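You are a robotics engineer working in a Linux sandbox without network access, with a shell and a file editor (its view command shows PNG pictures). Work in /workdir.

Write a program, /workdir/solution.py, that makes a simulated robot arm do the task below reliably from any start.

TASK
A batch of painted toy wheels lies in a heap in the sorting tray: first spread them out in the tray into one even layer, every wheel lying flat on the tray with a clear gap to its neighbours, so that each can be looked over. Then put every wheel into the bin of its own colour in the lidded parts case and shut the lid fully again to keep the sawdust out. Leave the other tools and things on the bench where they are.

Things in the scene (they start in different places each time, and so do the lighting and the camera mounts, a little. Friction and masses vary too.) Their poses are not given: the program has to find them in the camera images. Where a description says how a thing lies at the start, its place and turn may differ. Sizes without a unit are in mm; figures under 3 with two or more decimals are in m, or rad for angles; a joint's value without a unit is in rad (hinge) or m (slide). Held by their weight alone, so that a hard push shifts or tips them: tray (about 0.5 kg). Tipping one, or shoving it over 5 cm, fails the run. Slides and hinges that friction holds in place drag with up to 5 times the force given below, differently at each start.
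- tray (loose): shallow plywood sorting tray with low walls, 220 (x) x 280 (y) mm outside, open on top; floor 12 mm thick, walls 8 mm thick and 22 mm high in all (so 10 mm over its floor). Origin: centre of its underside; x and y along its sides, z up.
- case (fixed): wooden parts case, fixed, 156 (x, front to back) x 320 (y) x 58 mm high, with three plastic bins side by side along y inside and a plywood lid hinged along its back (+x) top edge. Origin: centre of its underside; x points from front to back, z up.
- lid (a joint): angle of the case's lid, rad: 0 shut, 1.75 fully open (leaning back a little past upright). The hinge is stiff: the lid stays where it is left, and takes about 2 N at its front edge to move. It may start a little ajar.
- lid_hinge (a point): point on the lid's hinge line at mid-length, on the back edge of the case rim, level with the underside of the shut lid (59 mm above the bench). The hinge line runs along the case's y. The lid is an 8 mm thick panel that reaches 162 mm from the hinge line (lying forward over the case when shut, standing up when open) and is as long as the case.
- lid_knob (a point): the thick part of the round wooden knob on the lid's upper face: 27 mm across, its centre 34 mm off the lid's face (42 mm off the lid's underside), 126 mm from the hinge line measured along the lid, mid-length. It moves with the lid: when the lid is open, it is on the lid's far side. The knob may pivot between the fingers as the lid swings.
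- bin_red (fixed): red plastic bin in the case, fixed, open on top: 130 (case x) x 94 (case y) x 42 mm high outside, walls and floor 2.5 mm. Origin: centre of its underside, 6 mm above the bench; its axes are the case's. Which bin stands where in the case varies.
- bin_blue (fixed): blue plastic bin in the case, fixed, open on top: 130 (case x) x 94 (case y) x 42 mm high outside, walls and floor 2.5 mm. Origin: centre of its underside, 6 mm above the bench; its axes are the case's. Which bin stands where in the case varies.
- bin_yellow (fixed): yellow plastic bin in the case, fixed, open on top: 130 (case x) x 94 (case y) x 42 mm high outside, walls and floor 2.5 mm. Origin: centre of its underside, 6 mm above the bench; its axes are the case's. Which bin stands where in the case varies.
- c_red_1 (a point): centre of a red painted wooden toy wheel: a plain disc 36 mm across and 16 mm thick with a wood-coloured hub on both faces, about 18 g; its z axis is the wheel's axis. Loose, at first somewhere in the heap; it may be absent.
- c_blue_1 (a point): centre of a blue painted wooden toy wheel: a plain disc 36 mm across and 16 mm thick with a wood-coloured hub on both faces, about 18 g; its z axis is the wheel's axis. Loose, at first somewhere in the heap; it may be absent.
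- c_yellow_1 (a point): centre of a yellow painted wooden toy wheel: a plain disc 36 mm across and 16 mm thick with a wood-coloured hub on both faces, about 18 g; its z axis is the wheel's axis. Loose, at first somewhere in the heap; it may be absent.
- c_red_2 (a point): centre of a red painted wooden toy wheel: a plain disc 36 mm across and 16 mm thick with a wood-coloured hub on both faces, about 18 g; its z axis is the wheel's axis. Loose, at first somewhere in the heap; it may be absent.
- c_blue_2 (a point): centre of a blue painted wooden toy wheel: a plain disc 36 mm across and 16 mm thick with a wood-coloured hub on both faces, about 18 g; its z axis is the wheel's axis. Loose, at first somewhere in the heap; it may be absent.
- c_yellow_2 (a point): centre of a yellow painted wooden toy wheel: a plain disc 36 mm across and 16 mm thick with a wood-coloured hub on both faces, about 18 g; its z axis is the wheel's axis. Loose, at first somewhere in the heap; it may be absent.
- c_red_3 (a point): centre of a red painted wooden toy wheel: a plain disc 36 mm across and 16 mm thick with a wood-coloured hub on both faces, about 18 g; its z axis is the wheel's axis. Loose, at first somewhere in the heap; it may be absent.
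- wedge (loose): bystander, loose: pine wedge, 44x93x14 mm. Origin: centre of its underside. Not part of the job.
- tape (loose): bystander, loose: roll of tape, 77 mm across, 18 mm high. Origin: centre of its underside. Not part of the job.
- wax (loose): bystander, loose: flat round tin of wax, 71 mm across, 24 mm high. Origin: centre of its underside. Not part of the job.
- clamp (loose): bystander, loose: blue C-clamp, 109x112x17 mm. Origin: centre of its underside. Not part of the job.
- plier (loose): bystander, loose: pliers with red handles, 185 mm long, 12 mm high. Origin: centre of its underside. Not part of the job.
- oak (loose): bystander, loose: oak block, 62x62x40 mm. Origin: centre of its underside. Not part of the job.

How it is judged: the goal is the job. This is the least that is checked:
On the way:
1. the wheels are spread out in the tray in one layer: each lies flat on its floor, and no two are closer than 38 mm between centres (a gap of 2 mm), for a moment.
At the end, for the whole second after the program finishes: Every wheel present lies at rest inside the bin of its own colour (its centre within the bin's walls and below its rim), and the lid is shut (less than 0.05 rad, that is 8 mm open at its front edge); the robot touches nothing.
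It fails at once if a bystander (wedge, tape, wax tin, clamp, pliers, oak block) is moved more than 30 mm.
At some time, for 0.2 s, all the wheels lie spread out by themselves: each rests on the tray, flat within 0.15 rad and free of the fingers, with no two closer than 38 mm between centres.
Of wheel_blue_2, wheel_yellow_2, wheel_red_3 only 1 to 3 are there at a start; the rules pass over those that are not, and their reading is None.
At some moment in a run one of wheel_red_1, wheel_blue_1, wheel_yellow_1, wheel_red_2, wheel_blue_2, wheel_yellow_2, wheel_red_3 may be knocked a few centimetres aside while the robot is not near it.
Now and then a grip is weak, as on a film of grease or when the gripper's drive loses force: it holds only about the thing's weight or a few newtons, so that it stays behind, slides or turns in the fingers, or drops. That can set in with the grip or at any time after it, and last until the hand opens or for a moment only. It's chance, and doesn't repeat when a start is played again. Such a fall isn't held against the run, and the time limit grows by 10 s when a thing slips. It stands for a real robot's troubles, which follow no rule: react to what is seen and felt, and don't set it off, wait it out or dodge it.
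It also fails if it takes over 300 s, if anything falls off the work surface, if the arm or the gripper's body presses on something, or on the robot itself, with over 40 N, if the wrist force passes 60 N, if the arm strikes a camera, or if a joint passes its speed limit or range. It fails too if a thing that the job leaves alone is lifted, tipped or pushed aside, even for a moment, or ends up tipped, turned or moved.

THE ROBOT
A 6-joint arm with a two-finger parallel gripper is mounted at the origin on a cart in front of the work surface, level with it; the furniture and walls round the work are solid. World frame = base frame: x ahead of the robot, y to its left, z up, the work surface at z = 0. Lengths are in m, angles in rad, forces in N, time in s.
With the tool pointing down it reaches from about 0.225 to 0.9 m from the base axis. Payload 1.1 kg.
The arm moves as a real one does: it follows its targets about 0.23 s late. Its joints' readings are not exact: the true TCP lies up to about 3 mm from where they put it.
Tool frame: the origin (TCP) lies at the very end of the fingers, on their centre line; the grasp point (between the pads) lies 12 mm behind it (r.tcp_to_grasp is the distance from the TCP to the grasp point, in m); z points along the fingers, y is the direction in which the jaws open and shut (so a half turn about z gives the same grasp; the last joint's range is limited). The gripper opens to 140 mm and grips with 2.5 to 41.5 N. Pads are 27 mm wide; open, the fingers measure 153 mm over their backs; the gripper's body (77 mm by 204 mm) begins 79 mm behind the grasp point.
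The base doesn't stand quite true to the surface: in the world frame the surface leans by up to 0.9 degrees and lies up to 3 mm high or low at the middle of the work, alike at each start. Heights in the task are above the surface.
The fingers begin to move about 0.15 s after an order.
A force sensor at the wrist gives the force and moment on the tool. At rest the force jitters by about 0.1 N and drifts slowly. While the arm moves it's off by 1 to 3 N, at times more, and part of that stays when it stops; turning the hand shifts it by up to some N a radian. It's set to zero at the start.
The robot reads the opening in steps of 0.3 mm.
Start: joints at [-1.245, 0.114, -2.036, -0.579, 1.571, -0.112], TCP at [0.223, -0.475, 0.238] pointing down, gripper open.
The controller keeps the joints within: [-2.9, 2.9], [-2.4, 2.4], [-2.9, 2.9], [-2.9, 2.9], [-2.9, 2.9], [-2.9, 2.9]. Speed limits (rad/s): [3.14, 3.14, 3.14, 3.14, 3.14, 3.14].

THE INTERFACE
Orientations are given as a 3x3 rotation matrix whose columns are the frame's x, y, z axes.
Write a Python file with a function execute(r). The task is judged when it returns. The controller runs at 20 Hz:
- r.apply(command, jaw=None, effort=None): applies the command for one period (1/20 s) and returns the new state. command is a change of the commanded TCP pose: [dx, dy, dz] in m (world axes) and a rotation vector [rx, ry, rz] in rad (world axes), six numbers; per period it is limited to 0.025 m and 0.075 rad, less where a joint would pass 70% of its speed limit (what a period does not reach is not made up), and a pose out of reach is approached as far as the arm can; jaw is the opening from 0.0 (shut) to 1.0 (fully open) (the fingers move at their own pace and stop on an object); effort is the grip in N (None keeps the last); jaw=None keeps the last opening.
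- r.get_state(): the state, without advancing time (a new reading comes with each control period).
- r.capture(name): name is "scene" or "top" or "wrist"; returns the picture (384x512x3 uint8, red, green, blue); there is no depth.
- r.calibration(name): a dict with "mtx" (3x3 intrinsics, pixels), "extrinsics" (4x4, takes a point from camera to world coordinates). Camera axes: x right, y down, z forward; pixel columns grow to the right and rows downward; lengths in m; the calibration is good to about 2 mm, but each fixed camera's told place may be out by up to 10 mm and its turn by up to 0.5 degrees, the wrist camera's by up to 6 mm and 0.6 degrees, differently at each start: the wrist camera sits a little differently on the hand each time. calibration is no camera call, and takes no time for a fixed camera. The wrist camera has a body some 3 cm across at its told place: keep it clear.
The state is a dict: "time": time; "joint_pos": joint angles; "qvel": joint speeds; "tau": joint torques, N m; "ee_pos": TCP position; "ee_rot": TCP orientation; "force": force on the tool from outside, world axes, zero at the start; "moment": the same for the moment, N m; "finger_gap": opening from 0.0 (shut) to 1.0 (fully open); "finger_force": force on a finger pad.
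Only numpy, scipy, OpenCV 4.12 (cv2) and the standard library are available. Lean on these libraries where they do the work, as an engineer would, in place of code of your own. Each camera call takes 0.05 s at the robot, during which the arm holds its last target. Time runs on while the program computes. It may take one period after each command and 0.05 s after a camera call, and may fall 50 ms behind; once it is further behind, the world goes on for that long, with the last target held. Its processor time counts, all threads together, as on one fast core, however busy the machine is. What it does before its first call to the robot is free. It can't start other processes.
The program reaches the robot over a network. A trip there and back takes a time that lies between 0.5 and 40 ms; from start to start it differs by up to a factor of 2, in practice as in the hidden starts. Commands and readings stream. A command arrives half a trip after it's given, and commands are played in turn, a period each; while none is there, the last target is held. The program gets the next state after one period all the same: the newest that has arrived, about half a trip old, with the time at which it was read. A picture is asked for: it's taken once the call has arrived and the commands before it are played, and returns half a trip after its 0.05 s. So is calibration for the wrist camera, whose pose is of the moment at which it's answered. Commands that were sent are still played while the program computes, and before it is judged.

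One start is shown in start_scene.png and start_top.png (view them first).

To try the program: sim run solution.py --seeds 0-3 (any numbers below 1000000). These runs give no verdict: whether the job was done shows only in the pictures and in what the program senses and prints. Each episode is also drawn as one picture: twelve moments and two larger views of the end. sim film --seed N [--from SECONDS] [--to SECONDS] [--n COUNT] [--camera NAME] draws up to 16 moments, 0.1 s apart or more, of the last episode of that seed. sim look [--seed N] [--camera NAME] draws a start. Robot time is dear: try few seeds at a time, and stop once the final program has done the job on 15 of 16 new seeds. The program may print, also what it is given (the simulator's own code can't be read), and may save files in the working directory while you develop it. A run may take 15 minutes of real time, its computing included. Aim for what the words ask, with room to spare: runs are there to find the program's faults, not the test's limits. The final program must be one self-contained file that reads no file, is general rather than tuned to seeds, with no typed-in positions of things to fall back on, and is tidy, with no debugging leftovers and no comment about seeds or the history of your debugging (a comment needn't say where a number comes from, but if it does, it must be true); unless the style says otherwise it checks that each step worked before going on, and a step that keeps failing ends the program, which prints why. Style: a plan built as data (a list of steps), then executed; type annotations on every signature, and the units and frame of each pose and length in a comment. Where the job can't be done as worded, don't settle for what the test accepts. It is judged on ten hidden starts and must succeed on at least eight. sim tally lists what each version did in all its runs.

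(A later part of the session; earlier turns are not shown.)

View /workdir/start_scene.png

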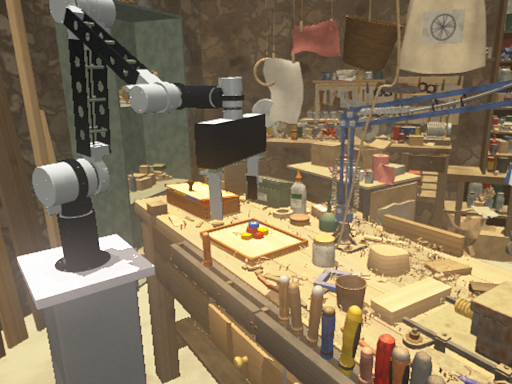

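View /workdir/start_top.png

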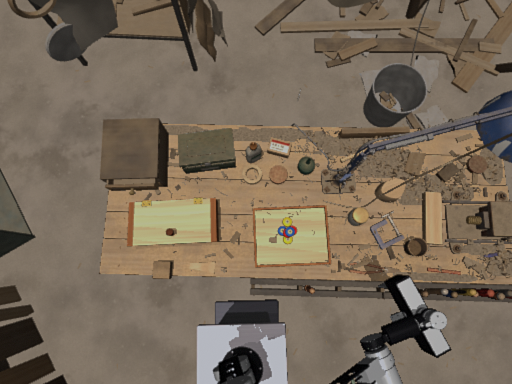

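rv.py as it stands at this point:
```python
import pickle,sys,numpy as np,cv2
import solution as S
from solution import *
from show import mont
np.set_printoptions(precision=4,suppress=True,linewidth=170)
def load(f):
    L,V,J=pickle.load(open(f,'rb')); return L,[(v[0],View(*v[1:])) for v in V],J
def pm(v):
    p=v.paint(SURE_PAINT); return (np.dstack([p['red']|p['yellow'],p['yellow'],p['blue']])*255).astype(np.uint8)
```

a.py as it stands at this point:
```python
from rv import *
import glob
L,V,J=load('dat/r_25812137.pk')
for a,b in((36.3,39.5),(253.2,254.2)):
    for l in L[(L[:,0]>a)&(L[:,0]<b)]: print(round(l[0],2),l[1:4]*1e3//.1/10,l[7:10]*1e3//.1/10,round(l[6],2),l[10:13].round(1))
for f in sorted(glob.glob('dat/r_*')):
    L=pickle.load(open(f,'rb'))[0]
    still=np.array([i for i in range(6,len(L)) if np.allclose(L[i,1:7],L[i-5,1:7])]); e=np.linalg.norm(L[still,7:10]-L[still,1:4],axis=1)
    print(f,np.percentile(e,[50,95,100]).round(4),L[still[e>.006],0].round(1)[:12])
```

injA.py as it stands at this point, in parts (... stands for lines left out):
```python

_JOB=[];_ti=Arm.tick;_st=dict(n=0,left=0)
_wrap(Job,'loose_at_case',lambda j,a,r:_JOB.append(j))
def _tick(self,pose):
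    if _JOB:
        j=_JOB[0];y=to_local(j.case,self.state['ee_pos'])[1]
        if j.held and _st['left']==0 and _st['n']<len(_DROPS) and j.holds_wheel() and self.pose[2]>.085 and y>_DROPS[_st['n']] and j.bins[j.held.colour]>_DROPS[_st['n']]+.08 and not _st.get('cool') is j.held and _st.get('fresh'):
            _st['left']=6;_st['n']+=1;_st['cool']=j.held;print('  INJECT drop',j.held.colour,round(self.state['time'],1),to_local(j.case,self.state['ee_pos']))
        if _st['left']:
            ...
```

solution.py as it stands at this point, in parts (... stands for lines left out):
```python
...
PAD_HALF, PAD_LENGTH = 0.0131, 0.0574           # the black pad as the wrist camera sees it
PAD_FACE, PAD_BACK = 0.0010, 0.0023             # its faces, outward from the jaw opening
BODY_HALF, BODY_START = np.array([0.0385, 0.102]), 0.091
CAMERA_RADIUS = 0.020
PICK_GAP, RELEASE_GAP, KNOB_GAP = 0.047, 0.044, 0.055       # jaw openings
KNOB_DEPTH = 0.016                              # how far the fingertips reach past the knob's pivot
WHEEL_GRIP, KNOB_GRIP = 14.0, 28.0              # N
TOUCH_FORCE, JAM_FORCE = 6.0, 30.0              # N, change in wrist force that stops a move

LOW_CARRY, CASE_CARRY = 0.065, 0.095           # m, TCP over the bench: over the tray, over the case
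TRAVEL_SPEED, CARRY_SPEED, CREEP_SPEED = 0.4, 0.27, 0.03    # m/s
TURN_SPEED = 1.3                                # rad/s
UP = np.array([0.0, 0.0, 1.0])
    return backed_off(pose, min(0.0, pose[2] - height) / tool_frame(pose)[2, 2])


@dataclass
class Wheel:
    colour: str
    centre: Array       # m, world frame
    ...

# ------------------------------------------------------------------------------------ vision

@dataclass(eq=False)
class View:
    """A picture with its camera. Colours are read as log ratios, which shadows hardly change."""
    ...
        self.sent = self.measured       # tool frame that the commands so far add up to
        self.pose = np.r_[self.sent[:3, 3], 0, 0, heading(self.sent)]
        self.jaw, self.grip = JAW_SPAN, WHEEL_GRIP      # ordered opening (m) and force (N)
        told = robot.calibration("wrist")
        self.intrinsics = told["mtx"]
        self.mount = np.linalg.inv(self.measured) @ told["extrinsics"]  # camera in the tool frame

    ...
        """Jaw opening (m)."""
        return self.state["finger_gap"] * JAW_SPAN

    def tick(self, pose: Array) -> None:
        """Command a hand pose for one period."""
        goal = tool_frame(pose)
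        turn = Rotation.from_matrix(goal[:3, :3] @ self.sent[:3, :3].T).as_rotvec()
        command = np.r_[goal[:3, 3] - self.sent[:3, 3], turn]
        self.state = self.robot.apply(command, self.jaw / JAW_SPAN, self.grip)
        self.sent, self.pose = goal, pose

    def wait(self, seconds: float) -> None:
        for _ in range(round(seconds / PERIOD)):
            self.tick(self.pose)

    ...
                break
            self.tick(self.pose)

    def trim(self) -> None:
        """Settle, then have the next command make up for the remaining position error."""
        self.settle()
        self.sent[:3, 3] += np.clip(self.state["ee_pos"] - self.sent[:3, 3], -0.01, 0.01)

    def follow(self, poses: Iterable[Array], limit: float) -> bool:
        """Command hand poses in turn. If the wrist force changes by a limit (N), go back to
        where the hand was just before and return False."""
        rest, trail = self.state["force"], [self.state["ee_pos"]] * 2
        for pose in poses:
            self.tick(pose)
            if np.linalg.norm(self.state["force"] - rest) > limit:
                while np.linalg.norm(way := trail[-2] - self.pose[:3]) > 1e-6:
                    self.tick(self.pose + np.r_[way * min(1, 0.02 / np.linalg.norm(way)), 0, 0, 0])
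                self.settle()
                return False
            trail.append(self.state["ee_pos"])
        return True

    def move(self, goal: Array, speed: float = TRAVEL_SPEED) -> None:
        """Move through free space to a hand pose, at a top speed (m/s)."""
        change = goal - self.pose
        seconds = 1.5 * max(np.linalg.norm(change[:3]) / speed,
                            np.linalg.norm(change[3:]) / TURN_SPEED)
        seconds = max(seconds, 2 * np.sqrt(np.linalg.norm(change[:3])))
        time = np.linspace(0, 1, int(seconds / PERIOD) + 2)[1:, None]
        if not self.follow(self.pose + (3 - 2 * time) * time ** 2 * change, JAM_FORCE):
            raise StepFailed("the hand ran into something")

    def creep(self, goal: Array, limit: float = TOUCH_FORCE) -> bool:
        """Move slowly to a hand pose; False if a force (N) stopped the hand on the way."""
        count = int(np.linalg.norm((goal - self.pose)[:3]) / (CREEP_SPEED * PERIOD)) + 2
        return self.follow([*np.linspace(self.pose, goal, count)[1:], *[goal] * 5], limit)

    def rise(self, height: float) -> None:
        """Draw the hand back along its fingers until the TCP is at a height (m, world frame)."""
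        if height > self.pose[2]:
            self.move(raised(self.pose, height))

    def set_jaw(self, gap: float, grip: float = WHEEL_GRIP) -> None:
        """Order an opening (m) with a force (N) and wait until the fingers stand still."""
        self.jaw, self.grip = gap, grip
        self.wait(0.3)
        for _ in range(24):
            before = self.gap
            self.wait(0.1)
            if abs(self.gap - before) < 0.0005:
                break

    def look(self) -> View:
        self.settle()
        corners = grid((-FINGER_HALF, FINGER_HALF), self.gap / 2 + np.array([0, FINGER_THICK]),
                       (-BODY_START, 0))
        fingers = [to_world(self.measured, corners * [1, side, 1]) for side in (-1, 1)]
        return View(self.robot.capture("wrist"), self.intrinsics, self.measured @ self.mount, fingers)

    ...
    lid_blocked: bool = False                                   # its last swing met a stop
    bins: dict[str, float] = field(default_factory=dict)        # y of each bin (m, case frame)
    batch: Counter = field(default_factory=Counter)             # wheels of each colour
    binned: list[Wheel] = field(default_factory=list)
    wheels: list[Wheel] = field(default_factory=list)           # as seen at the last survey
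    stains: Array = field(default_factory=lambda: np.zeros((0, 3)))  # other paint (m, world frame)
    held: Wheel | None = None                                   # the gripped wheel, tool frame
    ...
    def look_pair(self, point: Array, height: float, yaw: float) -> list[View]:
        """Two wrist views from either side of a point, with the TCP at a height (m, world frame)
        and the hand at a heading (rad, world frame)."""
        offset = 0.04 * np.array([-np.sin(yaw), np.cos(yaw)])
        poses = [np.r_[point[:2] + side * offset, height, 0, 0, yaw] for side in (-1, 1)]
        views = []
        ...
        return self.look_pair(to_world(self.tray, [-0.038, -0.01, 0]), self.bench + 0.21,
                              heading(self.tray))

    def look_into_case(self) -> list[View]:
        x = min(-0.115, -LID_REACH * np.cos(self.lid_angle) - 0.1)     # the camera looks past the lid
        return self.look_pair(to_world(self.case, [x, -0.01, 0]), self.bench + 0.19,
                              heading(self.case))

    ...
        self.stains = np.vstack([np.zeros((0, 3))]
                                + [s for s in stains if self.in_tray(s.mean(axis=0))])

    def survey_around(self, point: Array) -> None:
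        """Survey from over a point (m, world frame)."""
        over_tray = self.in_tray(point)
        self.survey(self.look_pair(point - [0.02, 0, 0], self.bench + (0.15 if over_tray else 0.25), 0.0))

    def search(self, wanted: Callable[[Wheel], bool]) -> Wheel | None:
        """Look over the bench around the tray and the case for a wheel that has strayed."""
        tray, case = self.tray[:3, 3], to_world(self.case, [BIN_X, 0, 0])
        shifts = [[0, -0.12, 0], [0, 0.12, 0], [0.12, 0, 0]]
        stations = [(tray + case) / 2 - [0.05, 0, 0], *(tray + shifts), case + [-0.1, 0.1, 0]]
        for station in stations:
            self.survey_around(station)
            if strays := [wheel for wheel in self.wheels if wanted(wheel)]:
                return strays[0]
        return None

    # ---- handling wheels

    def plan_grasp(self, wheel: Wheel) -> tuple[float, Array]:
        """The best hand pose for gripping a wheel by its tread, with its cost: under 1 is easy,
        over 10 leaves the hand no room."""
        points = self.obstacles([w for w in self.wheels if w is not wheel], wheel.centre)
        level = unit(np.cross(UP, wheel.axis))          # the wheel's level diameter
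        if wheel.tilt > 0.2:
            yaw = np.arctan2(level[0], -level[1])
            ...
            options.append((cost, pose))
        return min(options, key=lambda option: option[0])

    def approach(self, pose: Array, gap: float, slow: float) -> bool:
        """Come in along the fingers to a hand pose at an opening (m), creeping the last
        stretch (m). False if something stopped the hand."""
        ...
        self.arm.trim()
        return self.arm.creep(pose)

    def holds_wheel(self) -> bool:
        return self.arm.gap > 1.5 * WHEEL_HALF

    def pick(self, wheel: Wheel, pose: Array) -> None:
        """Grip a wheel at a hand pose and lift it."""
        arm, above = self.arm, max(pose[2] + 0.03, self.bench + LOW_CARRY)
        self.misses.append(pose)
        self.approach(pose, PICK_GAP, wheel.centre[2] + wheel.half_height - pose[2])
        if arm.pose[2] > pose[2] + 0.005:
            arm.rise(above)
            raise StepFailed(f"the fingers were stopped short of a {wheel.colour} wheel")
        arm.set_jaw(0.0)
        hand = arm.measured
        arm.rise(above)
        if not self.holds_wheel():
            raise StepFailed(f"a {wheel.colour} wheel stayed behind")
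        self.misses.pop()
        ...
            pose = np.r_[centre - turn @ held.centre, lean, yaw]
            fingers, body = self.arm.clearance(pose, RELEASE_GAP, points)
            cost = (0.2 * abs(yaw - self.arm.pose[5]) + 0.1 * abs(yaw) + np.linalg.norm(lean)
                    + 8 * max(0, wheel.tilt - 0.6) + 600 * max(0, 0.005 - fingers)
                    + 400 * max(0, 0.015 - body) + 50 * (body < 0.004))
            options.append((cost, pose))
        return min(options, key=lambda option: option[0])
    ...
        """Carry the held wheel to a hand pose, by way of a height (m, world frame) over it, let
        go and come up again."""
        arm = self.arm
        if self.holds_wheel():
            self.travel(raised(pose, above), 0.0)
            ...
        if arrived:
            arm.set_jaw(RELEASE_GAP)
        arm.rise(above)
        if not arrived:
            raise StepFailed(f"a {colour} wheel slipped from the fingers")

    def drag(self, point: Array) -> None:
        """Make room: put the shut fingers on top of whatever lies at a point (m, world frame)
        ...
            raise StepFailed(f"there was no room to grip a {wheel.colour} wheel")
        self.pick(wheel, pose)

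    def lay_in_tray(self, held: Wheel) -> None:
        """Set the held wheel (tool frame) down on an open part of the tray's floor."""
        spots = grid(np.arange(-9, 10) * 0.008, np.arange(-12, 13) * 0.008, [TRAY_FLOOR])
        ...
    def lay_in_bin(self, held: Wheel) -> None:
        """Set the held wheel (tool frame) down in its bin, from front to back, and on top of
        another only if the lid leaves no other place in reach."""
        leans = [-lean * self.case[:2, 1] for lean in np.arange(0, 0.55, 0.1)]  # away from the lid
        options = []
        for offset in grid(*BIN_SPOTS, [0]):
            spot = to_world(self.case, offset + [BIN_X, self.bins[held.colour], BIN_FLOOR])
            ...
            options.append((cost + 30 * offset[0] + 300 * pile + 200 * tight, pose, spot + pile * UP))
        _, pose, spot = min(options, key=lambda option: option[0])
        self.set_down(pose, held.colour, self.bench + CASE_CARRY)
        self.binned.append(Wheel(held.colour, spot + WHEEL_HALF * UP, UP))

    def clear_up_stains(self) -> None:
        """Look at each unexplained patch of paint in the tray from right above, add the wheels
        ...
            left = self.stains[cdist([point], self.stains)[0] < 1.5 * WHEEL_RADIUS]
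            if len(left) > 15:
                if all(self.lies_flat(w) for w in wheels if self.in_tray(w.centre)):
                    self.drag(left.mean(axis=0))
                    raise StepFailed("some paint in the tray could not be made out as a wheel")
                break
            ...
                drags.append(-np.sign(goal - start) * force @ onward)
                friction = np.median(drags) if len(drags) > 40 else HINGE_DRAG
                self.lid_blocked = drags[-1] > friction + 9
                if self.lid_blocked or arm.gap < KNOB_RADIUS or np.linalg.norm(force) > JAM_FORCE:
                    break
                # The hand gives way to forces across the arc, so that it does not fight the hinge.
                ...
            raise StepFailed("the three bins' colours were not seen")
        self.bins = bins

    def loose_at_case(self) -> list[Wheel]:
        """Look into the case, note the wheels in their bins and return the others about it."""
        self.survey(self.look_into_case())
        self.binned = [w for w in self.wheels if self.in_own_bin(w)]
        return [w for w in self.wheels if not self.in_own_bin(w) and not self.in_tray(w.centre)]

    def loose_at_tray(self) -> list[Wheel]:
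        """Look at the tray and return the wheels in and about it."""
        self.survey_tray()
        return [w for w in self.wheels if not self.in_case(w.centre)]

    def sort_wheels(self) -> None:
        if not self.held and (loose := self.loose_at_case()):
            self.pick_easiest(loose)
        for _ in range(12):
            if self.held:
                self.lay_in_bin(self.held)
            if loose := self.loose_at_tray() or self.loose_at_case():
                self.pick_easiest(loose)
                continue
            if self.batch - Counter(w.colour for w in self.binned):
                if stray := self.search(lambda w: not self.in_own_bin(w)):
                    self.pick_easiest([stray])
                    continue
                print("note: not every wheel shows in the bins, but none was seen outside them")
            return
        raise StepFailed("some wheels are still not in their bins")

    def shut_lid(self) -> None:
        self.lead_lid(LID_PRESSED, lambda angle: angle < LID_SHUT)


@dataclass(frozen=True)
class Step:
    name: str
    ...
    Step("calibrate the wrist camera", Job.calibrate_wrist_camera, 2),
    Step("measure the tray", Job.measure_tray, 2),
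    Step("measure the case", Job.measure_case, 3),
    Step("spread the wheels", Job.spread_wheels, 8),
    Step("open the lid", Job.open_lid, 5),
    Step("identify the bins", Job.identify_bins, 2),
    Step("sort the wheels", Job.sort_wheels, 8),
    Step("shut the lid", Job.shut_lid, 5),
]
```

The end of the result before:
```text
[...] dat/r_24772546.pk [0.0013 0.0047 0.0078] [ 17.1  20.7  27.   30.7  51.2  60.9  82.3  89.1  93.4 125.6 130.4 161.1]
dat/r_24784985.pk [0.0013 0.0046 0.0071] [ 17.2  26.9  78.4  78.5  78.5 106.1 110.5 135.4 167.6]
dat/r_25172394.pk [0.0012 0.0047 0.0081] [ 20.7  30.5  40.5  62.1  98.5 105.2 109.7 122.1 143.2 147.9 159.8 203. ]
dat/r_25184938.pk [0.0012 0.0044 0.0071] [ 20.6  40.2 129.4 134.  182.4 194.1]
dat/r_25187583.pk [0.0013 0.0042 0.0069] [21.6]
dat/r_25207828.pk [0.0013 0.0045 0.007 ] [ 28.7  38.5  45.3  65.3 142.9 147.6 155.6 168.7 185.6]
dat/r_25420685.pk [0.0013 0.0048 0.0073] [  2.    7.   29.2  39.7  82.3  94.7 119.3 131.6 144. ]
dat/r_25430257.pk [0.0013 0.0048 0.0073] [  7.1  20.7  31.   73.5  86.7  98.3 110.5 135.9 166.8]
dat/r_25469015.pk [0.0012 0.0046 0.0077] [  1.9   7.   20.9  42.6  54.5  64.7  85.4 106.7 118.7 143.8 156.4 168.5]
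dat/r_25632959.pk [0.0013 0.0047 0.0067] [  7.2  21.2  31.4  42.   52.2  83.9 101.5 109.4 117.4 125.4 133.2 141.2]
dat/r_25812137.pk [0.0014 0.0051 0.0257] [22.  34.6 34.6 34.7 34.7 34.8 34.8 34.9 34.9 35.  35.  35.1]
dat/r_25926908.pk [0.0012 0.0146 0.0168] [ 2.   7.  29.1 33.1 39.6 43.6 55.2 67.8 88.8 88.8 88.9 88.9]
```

```bash
cd /workdir; cat > a.py <<'E'
from rv import *
L,V,J=load('dat/r_25812137.pk')
for l in L[(L[:,0]>25.6)&(L[:,0]<35)][::4]: print(round(l[0],2),l[1:4]*1e3//.1/10,l[7:10]*1e3//.1/10,l[4:7].round(2),l[10:13].round(1),round(l[13]*1e3))
E
python3 a.py; sim film --seed 10 --from 28 --to 34 --n 8 --camera scene
```

```text
25.83 [ 462.7 -259.4  209.1] [ 463.  -259.3  208.9] [0.   0.   0.09] [ 0.2 -0.5 -0.1] 140
26.03 [ 473.8 -252.2  189.7] [ 463.2 -259.5  208. ] [0.   0.   0.06] [-0.4 -0.3  0.2] 139
26.23 [ 498.9 -236.1  145.8] [ 473.7 -254.9  193.2] [ 0.    0.   -0.02] [-0.5 -0.8  0.3] 100
26.43 [ 525.5 -218.9   99.1] [ 495.2 -241.4  155.5] [ 0.    0.   -0.11] [-0.2 -1.3  0.5] 57
26.63 [ 541.3 -208.8   71.5] [ 518.7 -224.4  109.9] [ 0.    0.   -0.15] [ 0.7 -0.3 -0.3] 47
26.83 [ 542.1 -208.3   59.6] [ 534.9 -212.6   78.6] [ 0.    0.   -0.16] [ 0.  -0.5 -0.3] 47
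27.03 [ 542.1 -208.3   49.1] [ 541.3 -209.7   63.6] [ 0.    0.   -0.16] [-0.1 -1.   0.4] 47
27.23 [ 542.1 -208.3   49.1] [ 542.6 -209.2   52.5] [ 0.    0.   -0.16] [ 0.3 -0.3 -0.2] 47
27.43 [ 542.1 -208.3   49.1] [ 542.7 -208.8   50.1] [ 0.    0.   -0.16] [-0.1 -0.5  0. ] 47
27.63 [ 542.1 -208.3   44.7] [ 542.6 -208.6   49.3] [ 0.    0.   -0.16] [ 0.1 -0.6  0.3] 47
27.83 [ 542.1 -208.3   38.8] [ 542.  -208.1   44.8] [ 0.    0.   -0.16] [ 0.1 -0.5  0.3] 47
28.03 [ 542.1 -208.3   32.9] [ 541.8 -208.    39. ] [ 0.    0.   -0.16] [-0.1 -0.7 -0.1] 47
28.23 [ 542.1 -208.3   27.1] [ 541.8 -208.    33.3] [ 0.    0.   -0.16] [-0.  -0.5  0.3] 47
28.43 [ 542.1 -208.3   22.6] [ 541.8 -208.    27.4] [ 0.    0.   -0.16] [-0.2 -0.  -0. ] 47
28.63 [ 542.1 -208.3   22.6] [ 541.6 -207.9   22.8] [ 0.    0.   -0.16] [-0.1 -0.5 -0.1] 47
28.83 [ 542.1 -208.3   22.6] [ 541.8 -208.    22. ] [ 0.    0.   -0.16] [-0.  -0.5  0. ] 46
29.03 [ 542.1 -208.3   22.6] [ 541.9 -208.    21.9] [ 0.    0.   -0.16] [-0.4 -0.5  0.7] 36
29.23 [ 542.1 -208.3   39.9] [ 541.8 -208.    22.1] [ 0.    0.   -0.16] [-0.  -0.5 -0.5] 36
29.43 [ 542.1 -208.3   62.6] [ 540.6 -207.4   34.6] [ 0.    0.   -0.16] [ 0.4 -0.2 -0.7] 36
29.63 [ 537.8 -204.2   64.1] [ 542.2 -208.2   56. ] [-0.   -0.02 -0.16] [-0.1 -0.9 -0. ] 36
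29.83 [ 510.8 -178.2   64.1] [ 538.5 -203.7   62.3] [-0.01 -0.14 -0.16] [ 0.5 -1.2  0.1] 36
30.03 [ 474.6 -143.4   64.1] [ 517.8 -182.5   62. ] [-0.01 -0.31 -0.16] [ 0.4 -1.1  1.3] 36
30.23 [ 447.6 -117.4   64.1] [ 486.2 -151.7   60.5] [-0.02 -0.43 -0.16] [ 0.7 -0.9 -1. ] 36
30.43 [ 443.4 -113.3   64.1] [ 457.  -124.9   59. ] [-0.02 -0.45 -0.16] [-0.9 -0.4 -0.9] 36
30.63 [ 443.4 -113.3   64.1] [ 446.1 -114.7   61.3] [-0.02 -0.45 -0.16] [ 0.3 -0.2 -0.6] 36
30.83 [ 443.4 -113.3   64.1] [ 444.3 -113.2   63.3] [-0.02 -0.45 -0.16] [ 0.7 -0.6 -0.2] 36
31.03 [ 443.4 -113.3   64.1] [ 443.6 -113.1   63.4] [-0.02 -0.45 -0.16] [ 0.5 -0.5 -0.1] 36
31.23 [ 445.2 -113.4   60.3] [ 443.2 -113.1   63.2] [-0.02 -0.45 -0.16] [ 0.1 -0.4 -0.2] 36
31.43 [ 449.1 -113.5   52.2] [ 444.1 -113.5   60.3] [-0.02 -0.45 -0.16] [ 0.4 -0.5 -0.2] 36
31.63 [ 451.7 -113.6   46.9] [ 447.6 -113.8   53.2] [-0.02 -0.45 -0.16] [ 0.2 -0.6 -0.3] 36
31.83 [ 454.3 -113.7   41.6] [ 450.6 -113.6   47.9] [-0.02 -0.45 -0.16] [ 0.3 -0.3 -0.2] 36
32.03 [ 456.8 -113.8   36.2] [ 453.4 -113.6   42.6] [-0.02 -0.45 -0.16] [ 0.6 -0.5 -0.7] 36
32.23 [ 459.4 -113.9   30.9] [ 456.  -113.7   37.3] [-0.02 -0.45 -0.16] [ 0.4 -0.4 -0.6] 36
32.43 [ 460.7 -114.    28.3] [ 458.5 -113.8   32. ] [-0.02 -0.45 -0.16] [ 0.2 -0.8 -0.5] 36
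32.63 [ 460.7 -114.    28.3] [ 459.9 -113.8   28.8] [-0.02 -0.45 -0.16] [-0.1 -0.3 -0.3] 36
32.83 [ 460.7 -114.    28.3] [ 460.4 -113.9   28.4] [-0.02 -0.45 -0.16] [ 0.1 -0.6  0.1] 42
33.03 [ 460.7 -114.    28.3] [ 460.4 -113.9   28.2] [-0.02 -0.45 -0.16] [-0.  -0.7 -0. ] 44
33.23 [ 455.2 -113.8   39.6] [ 460.4 -113.9   28.2] [-0.02 -0.45 -0.16] [-0.3 -0.5 -0.2] 44
33.43 [ 444.1 -113.4   62.5] [ 455.9 -113.1   37.4] [-0.02 -0.45 -0.16] [ 0.2 -0.6 -0.6] 44
33.63 [ 443.9 -116.2   70.3] [ 448.  -113.2   56.9] [-0.02 -0.43 -0.15] [ 0.4 -0.5  0.6] 44
33.83 [ 447.2 -134.3  109.9] [ 443.2 -115.5   66.3] [-0.01 -0.31 -0.08] [ 0.2 -0.7 -1.3] 62
34.03 [ 451.6 -158.7  163.2] [ 447.1 -129.1   93.5] [-0.01 -0.14  0.01] [-0.1 -0.4 -0.3] 105
34.23 [ 454.9 -176.8  202.8] [ 452.9 -148.1  131.7] [-0.   -0.02  0.08] [-0.4  0.3  0.2] 139
34.43 [ 455.4 -179.6  209.1] [ 456.7 -165.1  171.4] [0.   0.   0.09] [ 0.6 -1.2  0.9] 140
34.63 [ 455.4 -179.6  209.1] [ 455.3 -170.4  187.1] [0.   0.   0.09] [ 0.7 -0.4  0.1] 140
34.83 [ 455.4 -179.6  209.1] [ 454.3 -171.6  189.6] [0.   0.   0.09] [ 0.4 -0.6 -0.3] 140
picture: /workdir/pics/part_1_10.png
```

```bash
cd /workdir; cat > a.py <<'E'
exec(open('ed.py').read())
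between("    def trim(self)","    def follow",'''    def trim(self) -> None:
        """Settle, then make up for the difference between the measured and the commanded pose,
        which includes whatever the controller cut from too fast a command."""
        self.settle()
        goal, self.sent = self.pose, self.measured
        if np.linalg.norm(self.sent[:3, 3] - goal[:3]) > 0.004:
            self.pose = np.r_[self.sent[:3, 3], goal[3:]]
            self.move(goal, 0.1)
            self.settle()

''')
between("    def follow","    def rise",'''    def follow(self, poses: Iterable[Array], limit: float) -> bool:
        """Command hand poses in turn. If the wrist force changes by a limit (N), recoil, come to
        rest where the hand was just before and return False."""
        rest, trail = self.state["force"], [self.state["ee_pos"]] * 2
        for pose in poses:
            self.tick(pose)
            if np.linalg.norm(self.state["force"] - rest) > limit:
                recoil = 0.008 * unit(trail[-2] - pose[:3])
                for goal in (trail[-2] + recoil, trail[-2]):
                    while np.linalg.norm(way := goal - self.pose[:3]) > 1e-6:
                        self.tick(self.pose + np.r_[way * min(1, 0.02 / np.linalg.norm(way)), 0, 0, 0])
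                    self.wait(0.1)
                self.settle()
                return False
            trail.append(self.state["ee_pos"])
        return True

    def move(self, goal: Array, speed: float = TRAVEL_SPEED) -> None:
        """Move through free space to a hand pose, at a top speed (m/s)."""
        change = goal - self.pose
        length, lean, turn = np.linalg.norm(change[:3]), np.linalg.norm(change[3:5]), abs(change[5])
        seconds = max(1.5 * (length / speed + lean / TURN_SPEED), 1.5 * (lean + turn) / TURN_SPEED,
                      2 * np.sqrt(length))
        time = np.linspace(0, 1, int(seconds / PERIOD) + 2)[1:, None]
        if not self.follow(self.pose + (3 - 2 * time) * time ** 2 * change, JAM_FORCE):
            raise StepFailed("the hand ran into something")

    def creep(self, goal: Array) -> bool:
        """Move slowly to a hand pose; False if a touch stopped the hand on the way."""
        count = int(np.linalg.norm((goal - self.pose)[:3]) / (CREEP_SPEED * PERIOD)) + 2
        return self.follow([*np.linspace(self.pose, goal, count)[1:], *[goal] * 5], TOUCH_FORCE)

    def rub(self, shift: Array) -> None:
        """Press lightly on what lies just under the fingertips while moving them by a level
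        shift (m, world frame)."""
        rest, steps = self.state["force"], 0
        for _ in range(80):
            force = self.state["force"] - rest
            if steps == 40 or np.linalg.norm(force) > 20:
                break
            if steps or force[2] > 2:
                steps += 1
                change = shift / 40 + 3e-5 * (force[2] - RUB_FORCE) * UP
            else:
                change = -0.00025 * UP
            self.tick(self.pose + np.r_[change, 0, 0, 0])
        self.wait(0.2)

''')
rep("    def look(self) -> View:\n        self.settle()","    def look(self) -> View:\n        self.trim()")
rep("0.4, 0.27, 0.03 ","0.4, 0.27, 0.025")
rep("TOUCH_FORCE, JAM_FORCE = 6.0, 30.0 ","RUB_FORCE = 4.0                                 # N, pressing on a wheel to drag it\nTOUCH_FORCE, JAM_FORCE = 5.0, 30.0 ")
rep('''        self.sent, self.pose = goal, pose
''','''        self.sent, self.pose = goal, pose
        if self.holds_something:
            self.last_held_at = self.state["ee_pos"]
''')
rep('''        told = robot.calibration("wrist")
''','''        self.last_held_at = self.state["ee_pos"]        # TCP (m, world frame)
        told = robot.calibration("wrist")
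''')
rep('''    def tick(self''','''    @property
    def holds_something(self) -> bool:
        """Whether the jaws are told to shut, yet stay apart by nearly a wheel's thickness."""
        return self.jaw == 0 and self.gap > 1.5 * WHEEL_HALF

    def tick(self''')
between("    def holds_wheel","    def pick(self","")
s=s.replace("self.holds_wheel()","arm.holds_something")
rep("self.lid_blocked or arm.gap < KNOB_RADIUS or","self.lid_blocked or not arm.holds_something or")
rep("PICK_GAP, RELEASE_GAP, KNOB_GAP = 0.047, 0.044, 0.055       # jaw openings","TREAD_GAP, FACE_GAP, RELEASE_GAP, KNOB_GAP = 0.047, 0.032, 0.044, 0.055     # jaw openings")
rep('''@dataclass
class Job:''','''@dataclass
class Grasp:
    wheel: Wheel
    pose: Array         # hand pose
    gap: float          # m, jaw opening for the approach
    cost: float         # under 1 is easy, over 10 leaves the hand no room


@dataclass
class Job:''')
between("    def plan_grasp","    def approach",'''    def away_from_lid(self, angles: Iterable[float]) -> list[Array]:
        """Hand leans (rad, world frame) that tip the hand's body toward the case's front."""
        return [-angle * self.case[:2, 1] for angle in angles]

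    def plan_grasp(self, wheel: Wheel) -> Grasp:
        """The best way to grip a wheel: across its tread or, if it stands on edge and need not
        be laid flat, across its faces."""
        points = self.obstacles([w for w in self.wheels if w is not wheel], wheel.centre)
        in_tray = self.in_tray(wheel.centre)
        leans = self.away_from_lid([0] if in_tray else [0, 0.15, 0.3, 0.45])
        if wheel.tilt < 0.2:
            square = heading(self.tray if in_tray else self.case)
            jaws = [(square + step * np.pi / 22, TREAD_GAP) for step in range(-12, 13)]
        else:
            facing = np.arctan2(wheel.axis[1], wheel.axis[0])
            jaws = [(facing + half * np.pi + twist, TREAD_GAP)
                    for half, twist in product((-1, 0, 1), (-0.12, 0, 0.12))]
            if wheel.tilt > 1.3 and self.bins:
                jaws += [(facing + half * np.pi, FACE_GAP) for half in (-1.5, -0.5, 0.5, 1.5)]
            leans.insert(0, unit(np.cross(UP, wheel.axis))[:2] * np.clip(wheel.tilt - 0.5, 0, 0.4))
        grasps = []
        for (yaw, gap), (rank, lean), shift, lift in product(
                jaws, enumerate(leans), (0, -0.004, 0.004), (-0.004, 0.0035)):
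            if abs(yaw) > 2.0:
                continue
            pose = np.r_[wheel.centre, lean, yaw]
            pose[:3] += shift * tool_frame(pose)[:3, 0] + lift * UP
            fingers, body = self.arm.clearance(pose, gap, points)
            repeats = sum(np.linalg.norm((pose - miss) * [50, 50, 50, 0, 0, 3]) < 1
                          for miss in self.misses)
            cost = (0.2 * abs(yaw) + 0.5 * rank + 100 * abs(shift) + 2 * repeats + (gap == FACE_GAP)
                    + (lift > 0) * (5 if wheel.tilt < 1 else 1) + crowding_cost(fingers, body))
            grasps.append(Grasp(wheel, pose, gap, cost))
        return min(grasps, key=lambda grasp: grasp.cost)

''')
rep('''@dataclass
class Grasp:''','''def crowding_cost(fingers: float, body: float) -> float:
    """Cost of a hand pose for its clearances (m); over 10 if the hand would hit something."""
    return (600 * max(0, 0.005 - fingers) + 10 * (fingers < 0)
            + 400 * max(0, 0.015 - body) + 50 * (body < 0.004))


@dataclass
class Grasp:''')
rep('''                    + 8 * max(0, wheel.tilt - 0.6) + 600 * max(0, 0.005 - fingers)
                    + 400 * max(0, 0.015 - body) + 50 * (body < 0.004))''','''                    + 8 * max(0, wheel.tilt - 0.6) + crowding_cost(fingers, body))''')
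between("    def pick(self","        if arm.pose[2] > pose[2]",'''    def pick(self, grasp: Grasp) -> None:
        """Grip a wheel and lift it."""
        arm, wheel, pose = self.arm, grasp.wheel, grasp.pose
        above = max(pose[2] + 0.03, self.bench + LOW_CARRY)
        top = self.case[2, 3] if self.in_case(wheel.centre) else 0.0    # the case's rim
        self.misses.append(pose)
        self.approach(pose, grasp.gap, max(top, wheel.centre[2] + wheel.half_height) - pose[2])
''')
rep('''        if not arrived:
''','''        if not arrived:
            self.trouble_spot = arm.last_held_at
''')
between("    def drag","    def lay_in_tray",'''    def drag(self, wheel: Wheel) -> None:
        """Make room: put the shut fingers on top of a wheel and draw it toward the middle of
        its bin or the tray. One that stands on edge is drawn along its axis, and so topples."""
        arm = self.arm
        middles = np.vstack([self.tray[:3, 3],
                             *[to_world(self.case, [BIN_X, y, 0]) for y in self.bins.values()]])
        way = unit((middles[cdist([wheel.centre], middles).argmin()] - wheel.centre) * [1, 1, 0])
        if wheel.tilt > 1.0:
            way = unit(wheel.axis * [1, 1, 0]) * (1 if wheel.axis @ way > 0 else -1)
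        top, points = wheel.centre + (wheel.half_height - 0.006) * UP, self.obstacles([], wheel.centre)
        poses = [np.r_[top + shift * way, lean, heading(self.case) + yaw] for shift, lean, yaw in
                 product((0, 0.003, 0.006, 0.009), self.away_from_lid((0, 0.15, 0.3, 0.45)),
                         (0, -1.57, 1.57))]
        pose = min(poses, key=lambda p: crowding_cost(*arm.clearance(p, 0.0, points)))
        if not self.approach(pose, 0.0, 0.036):
            arm.rub(0.028 * way)
        arm.rise(self.bench + CASE_CARRY)

    def pick_easiest(self, wheels: list[Wheel]) -> None:
        """Pick up the easiest of the uppermost wheels."""
        tops = [w.centre[2] + w.half_height for w in wheels]
        grasps = [self.plan_grasp(w) for w, top in zip(wheels, tops) if top > max(tops) - 0.005]
        grasp = min(grasps, key=lambda grasp: grasp.cost)
        self.trouble_spot = grasp.wheel.centre
        if grasp.cost > 10:
            self.drag(grasp.wheel)
            raise StepFailed(f"there was no room to grip a {grasp.wheel.colour} wheel")
        self.pick(grasp)
        self.trouble_spot = None

''')
rep("self.drag(left.mean(axis=0))",'self.drag(Wheel("unknown", left.mean(axis=0) - 0.5 * WHEEL_HALF * UP, UP))')
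rep("[-lean * self.case[:2, 1] for lean in np.arange(0, 0.55, 0.1)]  # away from the lid\n        options = []","self.away_from_lid(np.arange(0, 0.55, 0.1))\n        options = []")
rep('''        self.binned.append(Wheel(held.colour, spot + WHEEL_HALF * UP, UP))
''','''        axis = tool_frame(pose)[:3, :3] @ held.axis
        placed = Wheel(held.colour, spot, UP if abs(axis[2]) > 0.5 else axis)
        placed.centre = spot + placed.half_height * UP
        self.binned.append(placed)
        self.delivered[held.colour] += 1
''')
rep('''    binned: list[Wheel] = field(default_factory=list)
''','''    delivered: Counter = field(default_factory=Counter)         # of those, let go in their bins
    binned: list[Wheel] = field(default_factory=list)           # where they lie in the bins
    trouble_spot: Array | None = None           # where a wheel was last lost (m, world frame)
''')
rep("    def look_into_case(self) -> list[View]:\n",'    def look_into_case(self, y: float = 0.0) -> list[View]:\n        """Views into the open case, from over a place along it (m, case frame)."""\n')
rep("[x, -0.01, 0]), self.bench + 0.19","[x, y - 0.012, 0]), self.bench + 0.19")
between("    def survey_around","    # ---- handling wheels",'''    def survey_around(self, point: Array) -> None:
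        """Survey from over a point (m, world frame), from as low as the lid allows."""
        if self.bins and self.in_case(point):
            self.survey(self.look_into_case(to_local(self.case, point)[1]))
            return
        x, y, low, points = point[0] - 0.02, point[1] - 0.012, self.bench + 0.16, self.furniture()
        room = min(min(self.arm.clearance(np.array([x, y + side, low, 0, 0, 0]), JAW_SPAN, points))
                   for side in (-BASELINE / 2, 0, BASELINE / 2))
        self.survey(self.look_pair(np.array([x, y]), low if room > 0.015 else self.bench + 0.25, 0.0))

    def search(self, wanted: Callable[[Wheel], bool]) -> Wheel | None:
        """Look into each open bin, then around the tray and the case, for a stray wheel."""
        tray, front = self.tray[:3, 3], to_world(self.case, [-CASE_DEPTH - 0.03, 0, 0])
        stations = [*(to_world(self.case, [BIN_X, y, 0]) for y in self.bins.values()),
                    (tray + front) / 2, *(tray + [[0, -0.13, 0], [0.12, 0.1, 0]]), front,
                    to_world(self.case, [BIN_X, np.sign(front[1] - tray[1]) * 0.22, 0])]
        for station in stations:
            self.survey_around(station)
            if strays := [wheel for wheel in self.wheels if wanted(wheel)]:
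                return strays[0]
        return None

''')
rep("offset = 0.04 * np.array","offset = BASELINE / 2 * np.array")
rep("CAMERA_RADIUS = 0.020\n","CAMERA_RADIUS = 0.020\nBASELINE = 0.08                                 # between the two views of a stereo pair\n")
between("    def loose_at_case","    def loose_at_tray",'''    def loose_around(self, point: Array) -> list[Wheel]:
        """Survey around a point (m, world frame), note the wheels in their bins and return the
        others that are out of the tray."""
        self.survey_around(point)
        seen = [w for w in self.wheels if self.in_own_bin(w)]
        self.binned = seen + [old for old in self.binned if all(
            np.linalg.norm(old.centre - w.centre) > 0.02 for w in seen)]
        return [w for w in self.wheels if not self.in_own_bin(w) and not self.in_tray(w.centre)]

''')
between("    def sort_wheels","    def shut_lid",'''    def sort_wheels(self) -> None:
        middle = to_world(self.case, [BIN_X, 0, 0])
        spot = self.trouble_spot
        if spot is not None and not self.held and not self.in_tray(spot):
            if loose := self.loose_around(spot):
                self.pick_easiest(loose)
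        for _ in range(12):
            if self.held:
                self.lay_in_bin(self.held)
            if loose := self.loose_at_tray() or self.loose_around(middle):
                self.pick_easiest(loose)
                continue
            seen = Counter(w.colour for w in self.wheels if self.in_own_bin(w))
            if self.batch - (seen | self.delivered):
                if stray := self.search(lambda w: not self.in_own_bin(w)):
                    self.pick_easiest([stray])
                    continue
                print("note: a dropped wheel was not seen again; it may stand on edge in its bin")
            return
        raise StepFailed("some wheels are still not in their bins")

''')
s=s.replace('Job.spread_wheels, 8','Job.spread_wheels, 12').replace('Job.sort_wheels, 8','Job.sort_wheels, 12')
save()
E
python3 a.py; sed -i "s/'loose_at_case'/'loose_at_tray'/; s/j.holds_wheel()/self.holds_something/; s/a\[0\].centre/a[0].wheel.centre/" injA.py; sed -i 's/PICK_GAP/TREAD_GAP/' injB.py
cat solution.py dbg.py injA.py > devA.py; sim run devA.py --seeds 8,10,12 | grep -v -e "fit " -e ": done"
```

```text
seed 8: ran (242.69 s, 3.12 s of it while the program computed)
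  peaks (forces smoothed over 0.04 s; joint_speed as a share of its limit): {'wrist_N': 39.06, 'joint_speed': 0.59}
  printed:
      [12.4] r[-31,-26,35] y[-65,-53,20] r[9,-42,19] stains 392
     17.6 s  spread the wheels, try 1: a red wheel slipped from the fingers
      [20.5] y[-67,-37,19] r[-31,-25,35] r[9,-42,20] stains 420
      [31.2] y[-49,-5,20] b[-28,-48,20] r[-14,-13,19] y[-67,-37,18] r[9,-42,19] r[32,95,20] stains 0
     35.0 s  spread the wheels, try 2: a red wheel stayed behind
      [37.8] r[-14,-13,20] y[-49,-5,20] y[-67,-36,19] b[-28,-48,21] r[32,95,19] r[8,-43,20] stains 0
      [48.8] y[-49,-5,21] b[-28,-48,19] r[9,-43,20] r[32,95,19] r[-14,-13,20] y[73,15,20] stains 0
      [59.3] y[-57,63,19] b[-28,-48,20] r[-14,-12,20] r[8,-43,20] r[32,95,19] y[73,15,19] stains 0
      [71.2] b[-28,-48,19] r[0,24,20] y[-57,63,19] r[9,-43,21] r[32,95,19] y[73,15,20] stains 0
      [81.5] y[-57,63,20] b[-72,-26,19] r[9,-43,21] r[32,95,19] r[0,24,20] y[73,15,20] stains 0
      [92.2] swung 1.66
       search [1.64  0.824]
      [95.0] lid 1.64
      [101.3] y[-57,63,20] r[8,-43,19] r[0,24,19] b[-73,-26,19] r[32,95,19] y[73,15,20] stains 0
      INJECT drop yellow 106.6 [-0.1468 -0.1478  0.0205]
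    107.7 s  sort the wheels, try 1: a yellow wheel slipped from the fingers
      [110.3] y[-52,-79,-41] stains 151
      force stop 116.5 [ 0.5184  0.1563  0.0247 -0.0109 -0.4499  1.5467]
    117.0 s  sort the wheels, try 2: the fingers were stopped short of a yellow wheel
      [121.6] y[-52,-79,-41] stains 487
      force stop 127.8 [ 0.5183  0.1564  0.0246 -0.0109 -0.4499 -1.5949]
    128.3 s  sort the wheels, try 3: the fingers were stopped short of a yellow wheel
      [132.9] y[-52,-79,-40] stains 492
      force stop 139.2 [ 0.5183  0.1563  0.025  -0.0109 -0.4499  1.5467]
    139.7 s  sort the wheels, try 4: the fingers were stopped short of a yellow wheel
      [144.3] y[-52,-79,-41] stains 490
      force stop 150.6 [ 0.5183  0.1564  0.0247 -0.0109 -0.4499 -1.5949]
    151.0 s  sort the wheels, try 5: the fingers were stopped short of a yellow wheel
      [155.6] y[-52,-80,-41] stains 491
      force stop 161.3 [ 0.5161  0.1527  0.0254 -0.0109 -0.4499  1.1183]
    161.8 s  sort the wheels, try 6: the fingers were stopped short of a yellow wheel
      [166.0] y[-52,-79,-41] stains 491
      force stop 172.3 [ 0.5183  0.1563  0.0246 -0.0109 -0.4499  1.5467]
    172.7 s  sort the wheels, try 7: the fingers were stopped short of a yellow wheel
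      [177.3] y[-52,-79,-41] stains 490
      force stop 183.6 [ 0.5184  0.1564  0.0246 -0.0109 -0.4499 -1.5949]
    184.0 s  sort the wheels, try 8: the fingers were stopped short of a yellow wheel
      [188.6] y[-52,-80,-41] stains 490
      force stop 194.4 [ 0.5161  0.1527  0.0252 -0.0109 -0.4499  1.1183]
    194.8 s  sort the wheels, try 9: the fingers were stopped short of a yellow wheel
      [198.9] y[-52,-79,-41] stains 490
      force stop 203.3 [ 0.5172  0.1565  0.0328 -0.0109 -0.4499 -0.0241]
      [206.6] drag
    206.6 s  sort the wheels, try 10: there was no room to grip a yellow wheel
      [209.5] y[-73,-100,-41] stains 496
      [222.6] r[0,24,20] r[8,-43,20] r[32,95,19] b[-73,-25,19] y[73,15,20] stains 0
      INJECT drop red 227.5 [-0.1188 -0.2129  0.0192]
    228.5 s  sort the wheels, try 11: a red wheel slipped from the fingers
      [231.2] r[33,96,22] r[-113,-87,-42] y[-116,8,-42] stains 230
      [234.1] b[-72,-25,19] r[32,95,19] r[8,-43,20] y[73,15,20] stains 0
      INJECT drop blue 239.9 [-0.1461 -0.1098  0.0221]
    241.4 s  sort the wheels, try 12: a blue wheel slipped from the fingers
    stopped: could not sort the wheels
      saved dat/r_26425098.pk
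seed 10: ran (298.79 s, 2.93 s of it while the program computed)
  peaks (forces smoothed over 0.04 s; joint_speed as a share of its limit): {'wrist_N': 34.89, 'joint_speed': 0.59}
  printed:
      [13.6] r[19,33,20] y[-11,-36,20] b[-22,3,52] stains 421
      [24.0] r[-33,-5,21] y[4,-1,21] b[-18,29,20] y[-10,-36,21] b[65,-57,21] r[19,33,20] stains 187
      [25.9] b[-18,29,20] y[-10,-36,20] r[-33,-5,22] y[4,-1,20] r[19,33,20] b[65,-57,21] r[43,-6,27]1.51 stains 0
      [38.2] y[-10,-36,21] r[-33,-5,21] r[-40,99,19] b[-18,29,20] y[4,-1,20] r[19,33,20] b[65,-57,21] stains 0
      [50.2] r[-40,99,20] r[-33,-5,21] y[-32,-97,20] y[5,-1,21] r[19,33,20] b[-18,29,20] b[65,-57,21] stains 0
      [61.2] y[4,-1,20] r[-71,-34,20] r[-40,99,20] r[19,33,20] y[-31,-96,22] b[-18,29,20] b[65,-57,21] stains 0
      [71.4] r[-40,99,20] b[-56,31,21] r[-71,-34,21] y[-32,-96,21] r[19,33,20] b[65,-57,21] y[4,-1,20] stains 0
      [82.0] r[-40,99,20] b[-57,31,20] r[-71,-34,20] y[-32,-97,20] y[4,-1,20] r[49,80,20] b[65,-57,21] stains 0
      [93.4] swung 1.66
       search [1.67  0.694]
      [96.1] lid 1.67
      [103.0] r[-71,-34,20] r[-40,99,20] y[4,-1,20] b[-57,31,20] y[-32,-97,20] b[65,-57,20] r[49,80,20] stains 0
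      INJECT drop red 109.3 [-0.1242 -0.1579  0.0253]
    110.7 s  sort the wheels, try 1: a red wheel slipped from the fingers
      [113.3] r[-121,-99,-41] stains 0
      force stop 122.1 [ 0.4664  0.3447  0.018   0.      0.     -0.0105]
      [127.1] r[-40,99,20] y[4,-1,20] b[-57,31,20] y[-32,-97,20] r[49,80,20] b[65,-57,21] stains 0
      INJECT drop yellow 133.3 [-0.0997 -0.1443  0.0217]
    135.0 s  sort the wheels, try 2: a yellow wheel slipped from the fingers
      [137.7] y[-104,-72,-40] r[-116,9,-40] stains 0
      force stop 149.0 [ 0.4677  0.4442  0.0204  0.      0.     -0.0105]
      [154.3] r[-40,99,21] r[49,80,20] b[-57,31,20] y[-32,-97,20] b[65,-57,20] stains 0
      INJECT drop red 160.4 [-0.0849 -0.1214  0.0253]
    161.5 s  sort the wheels, try 3: a red wheel slipped from the fingers
      [164.3] r[-116,9,-40] r[-88,-89,-40] y[-115,109,-40] stains 0
      force stop 169.8 [ 0.4921  0.2462  0.0219 -0.0032 -0.3     1.1319]
    170.3 s  sort the wheels, try 4: the fingers were stopped short of a red wheel
      [174.3] r[-88,-89,-41] r[-117,9,-41] y[-116,109,-40] stains 0
      force stop 179.9 [ 0.4914  0.2459  0.0222 -0.0032 -0.3    -1.2957]
    180.3 s  sort the wheels, try 5: the fingers were stopped short of a red wheel
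      [184.4] r[-88,-89,-41] r[-117,9,-40] y[-116,109,-41] stains 0
      force stop 190.4 [ 0.4913  0.2461  0.0218 -0.0032 -0.3     1.5603]
    190.9 s  sort the wheels, try 6: the fingers were stopped short of a red wheel
      [195.3] r[-88,-89,-41] y[-116,109,-41] r[-117,9,-40] stains 0
      force stop 201.4 [ 0.4913  0.246   0.0221 -0.0032 -0.3    -1.7241]
    201.9 s  sort the wheels, try 7: the fingers were stopped short of a red wheel
      [206.5] r[-88,-89,-41] r[-117,9,-40] y[-116,109,-41] stains 0
      [219.8] y[-32,-97,20] b[-57,31,20] r[-40,99,20] b[65,-57,20] stains 0
      [233.1] r[-40,99,20] y[-32,-97,20] b[65,-57,20] stains 0
      [247.3] r[-40,99,20] y[-32,-97,20] stains 0
      force stop 258.4 [ 0.5052  0.4281  0.024  -0.0032 -0.3    -0.0105]
      [264.0] r[-40,99,20] stains 0
      [279.3]  stains 0
      [283.3] b[-77,-108,-41] r[-38,10,-40] y[-79,92,-40] y[-115,109,-40] b[-115,-92,-41] r[-116,9,-40] r[-78,-8,-40] stains 0
      [294.7] swung -0.03
       search [-0.02   1.255]
      [297.2] lid 0.004
      saved dat/r_26472440.pk
seed 12: ran (233.67 s, 2.38 s of it while the program computed)
  peaks (forces smoothed over 0.04 s; joint_speed as a share of its limit): {'wrist_N': 41.99, 'joint_speed': 0.54}
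  printed:
      [13.1] b[-3,24,52] stains 441
      [23.6] r[6,23,36] b[33,-97,20] stains 437
      [34.1] r[-47,-74,20] y[20,41,20] b[-13,25,20] r[15,3,20] b[33,-97,20] stains 0
      [46.0] r[-47,-74,20] b[-14,26,20] y[20,41,20] b[33,-97,21] r[71,-25,20] stains 0
      [56.4] r[-47,-74,20] b[-64,55,20] r[71,-25,20] b[33,-97,20] y[20,41,19] stains 0
      [68.1] swung 1.66
       search [1.64  0.819]
      [70.8] lid 1.64
      [77.6] r[-47,-74,20] y[20,41,20] b[-64,55,20] b[33,-97,20] r[71,-25,20] stains 0
      [91.1] y[20,41,20] r[71,-25,20] b[33,-98,20] b[-64,55,20] stains 0
      INJECT drop yellow 97.2 [-0.0823 -0.1602  0.0334]
     99.0 s  sort the wheels, try 1: a yellow wheel slipped from the fingers
      [101.7] r[-115,-92,-40] y[-54,-81,-40] stains 0
      force stop 107.9 [ 0.523   0.2066  0.0256 -0.0383 -0.4484  1.4856]
    108.3 s  sort the wheels, try 2: the fingers were stopped short of a yellow wheel
      [112.9] y[-54,-81,-41] r[-115,-92,-41] stains 0
      force stop 119.2 [ 0.5228  0.2065  0.025  -0.0383 -0.4484 -1.656 ]
    119.6 s  sort the wheels, try 3: the fingers were stopped short of a yellow wheel
      [124.2] r[-115,-92,-41] y[-54,-81,-41] stains 0
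      force stop 129.7 [ 0.5196  0.2034  0.0259 -0.0383 -0.4484  0.9144]
    130.2 s  sort the wheels, try 4: the fingers were stopped short of a yellow wheel
      [134.2] r[-115,-92,-41] y[-54,-81,-41] stains 0
      force stop 140.4 [ 0.5223  0.2065  0.0261 -0.0383 -0.4484  1.4856]
    140.8 s  sort the wheels, try 5: the fingers were stopped short of a yellow wheel
      [145.4] r[-115,-92,-41] y[-54,-81,-40] stains 0
      force stop 151.7 [ 0.5229  0.2065  0.0251 -0.0383 -0.4484 -1.656 ]
    152.1 s  sort the wheels, try 6: the fingers were stopped short of a yellow wheel
      [156.7] r[-115,-92,-41] y[-54,-81,-41] stains 0
      force stop 162.5 [ 0.5254  0.2032  0.0248 -0.0383 -0.4484 -0.942 ]
    162.9 s  sort the wheels, try 7: the fingers were stopped short of a yellow wheel
      [167.0] r[-115,-92,-41] y[-54,-81,-41] stains 0
      force stop 172.6 [ 0.52    0.2034  0.0254 -0.0383 -0.4484  0.9144]
    173.0 s  sort the wheels, try 8: the fingers were stopped short of a yellow wheel
      [177.0] r[-115,-92,-41] y[-54,-81,-40] stains 0
      force stop 183.3 [ 0.5229  0.2065  0.0251 -0.0383 -0.4484  1.4856]
    183.7 s  sort the wheels, try 9: the fingers were stopped short of a yellow wheel
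      [188.3] r[-115,-92,-41] y[-54,-81,-40] stains 0
      force stop 194.5 [ 0.5228  0.2065  0.0255 -0.0383 -0.4484 -1.656 ]
    195.0 s  sort the wheels, try 10: the fingers were stopped short of a yellow wheel
      [199.6] r[-115,-92,-41] y[-54,-81,-41] stains 0
      force stop 203.8 [ 0.5213  0.2065  0.0338 -0.0383 -0.4484 -0.0852]
      [207.2] drag
    207.2 s  sort the wheels, try 11: there was no room to grip a yellow wheel
      [210.1] r[-115,-92,-41] y[-73,-98,-41] stains 0
      force stop 220.2 [ 0.4814  0.4005  0.0217  0.      0.     -0.0852]
      [225.3] b[33,-98,20] b[-64,55,19] r[71,-25,20] stains 0
      INJECT drop blue 231.0 [-0.1209 -0.1838  0.0211]
    232.3 s  sort the wheels, try 12: a blue wheel slipped from the fingers
    stopped: could not sort the wheels
      saved dat/r_26406286.pk
seed 8 drawn, picture: /workdir/pics/film_22_8.png
seed 10 drawn, picture: /workdir/pics/film_22_10.png
seed 12 drawn, picture: /workdir/pics/film_22_12.png
3 run
```

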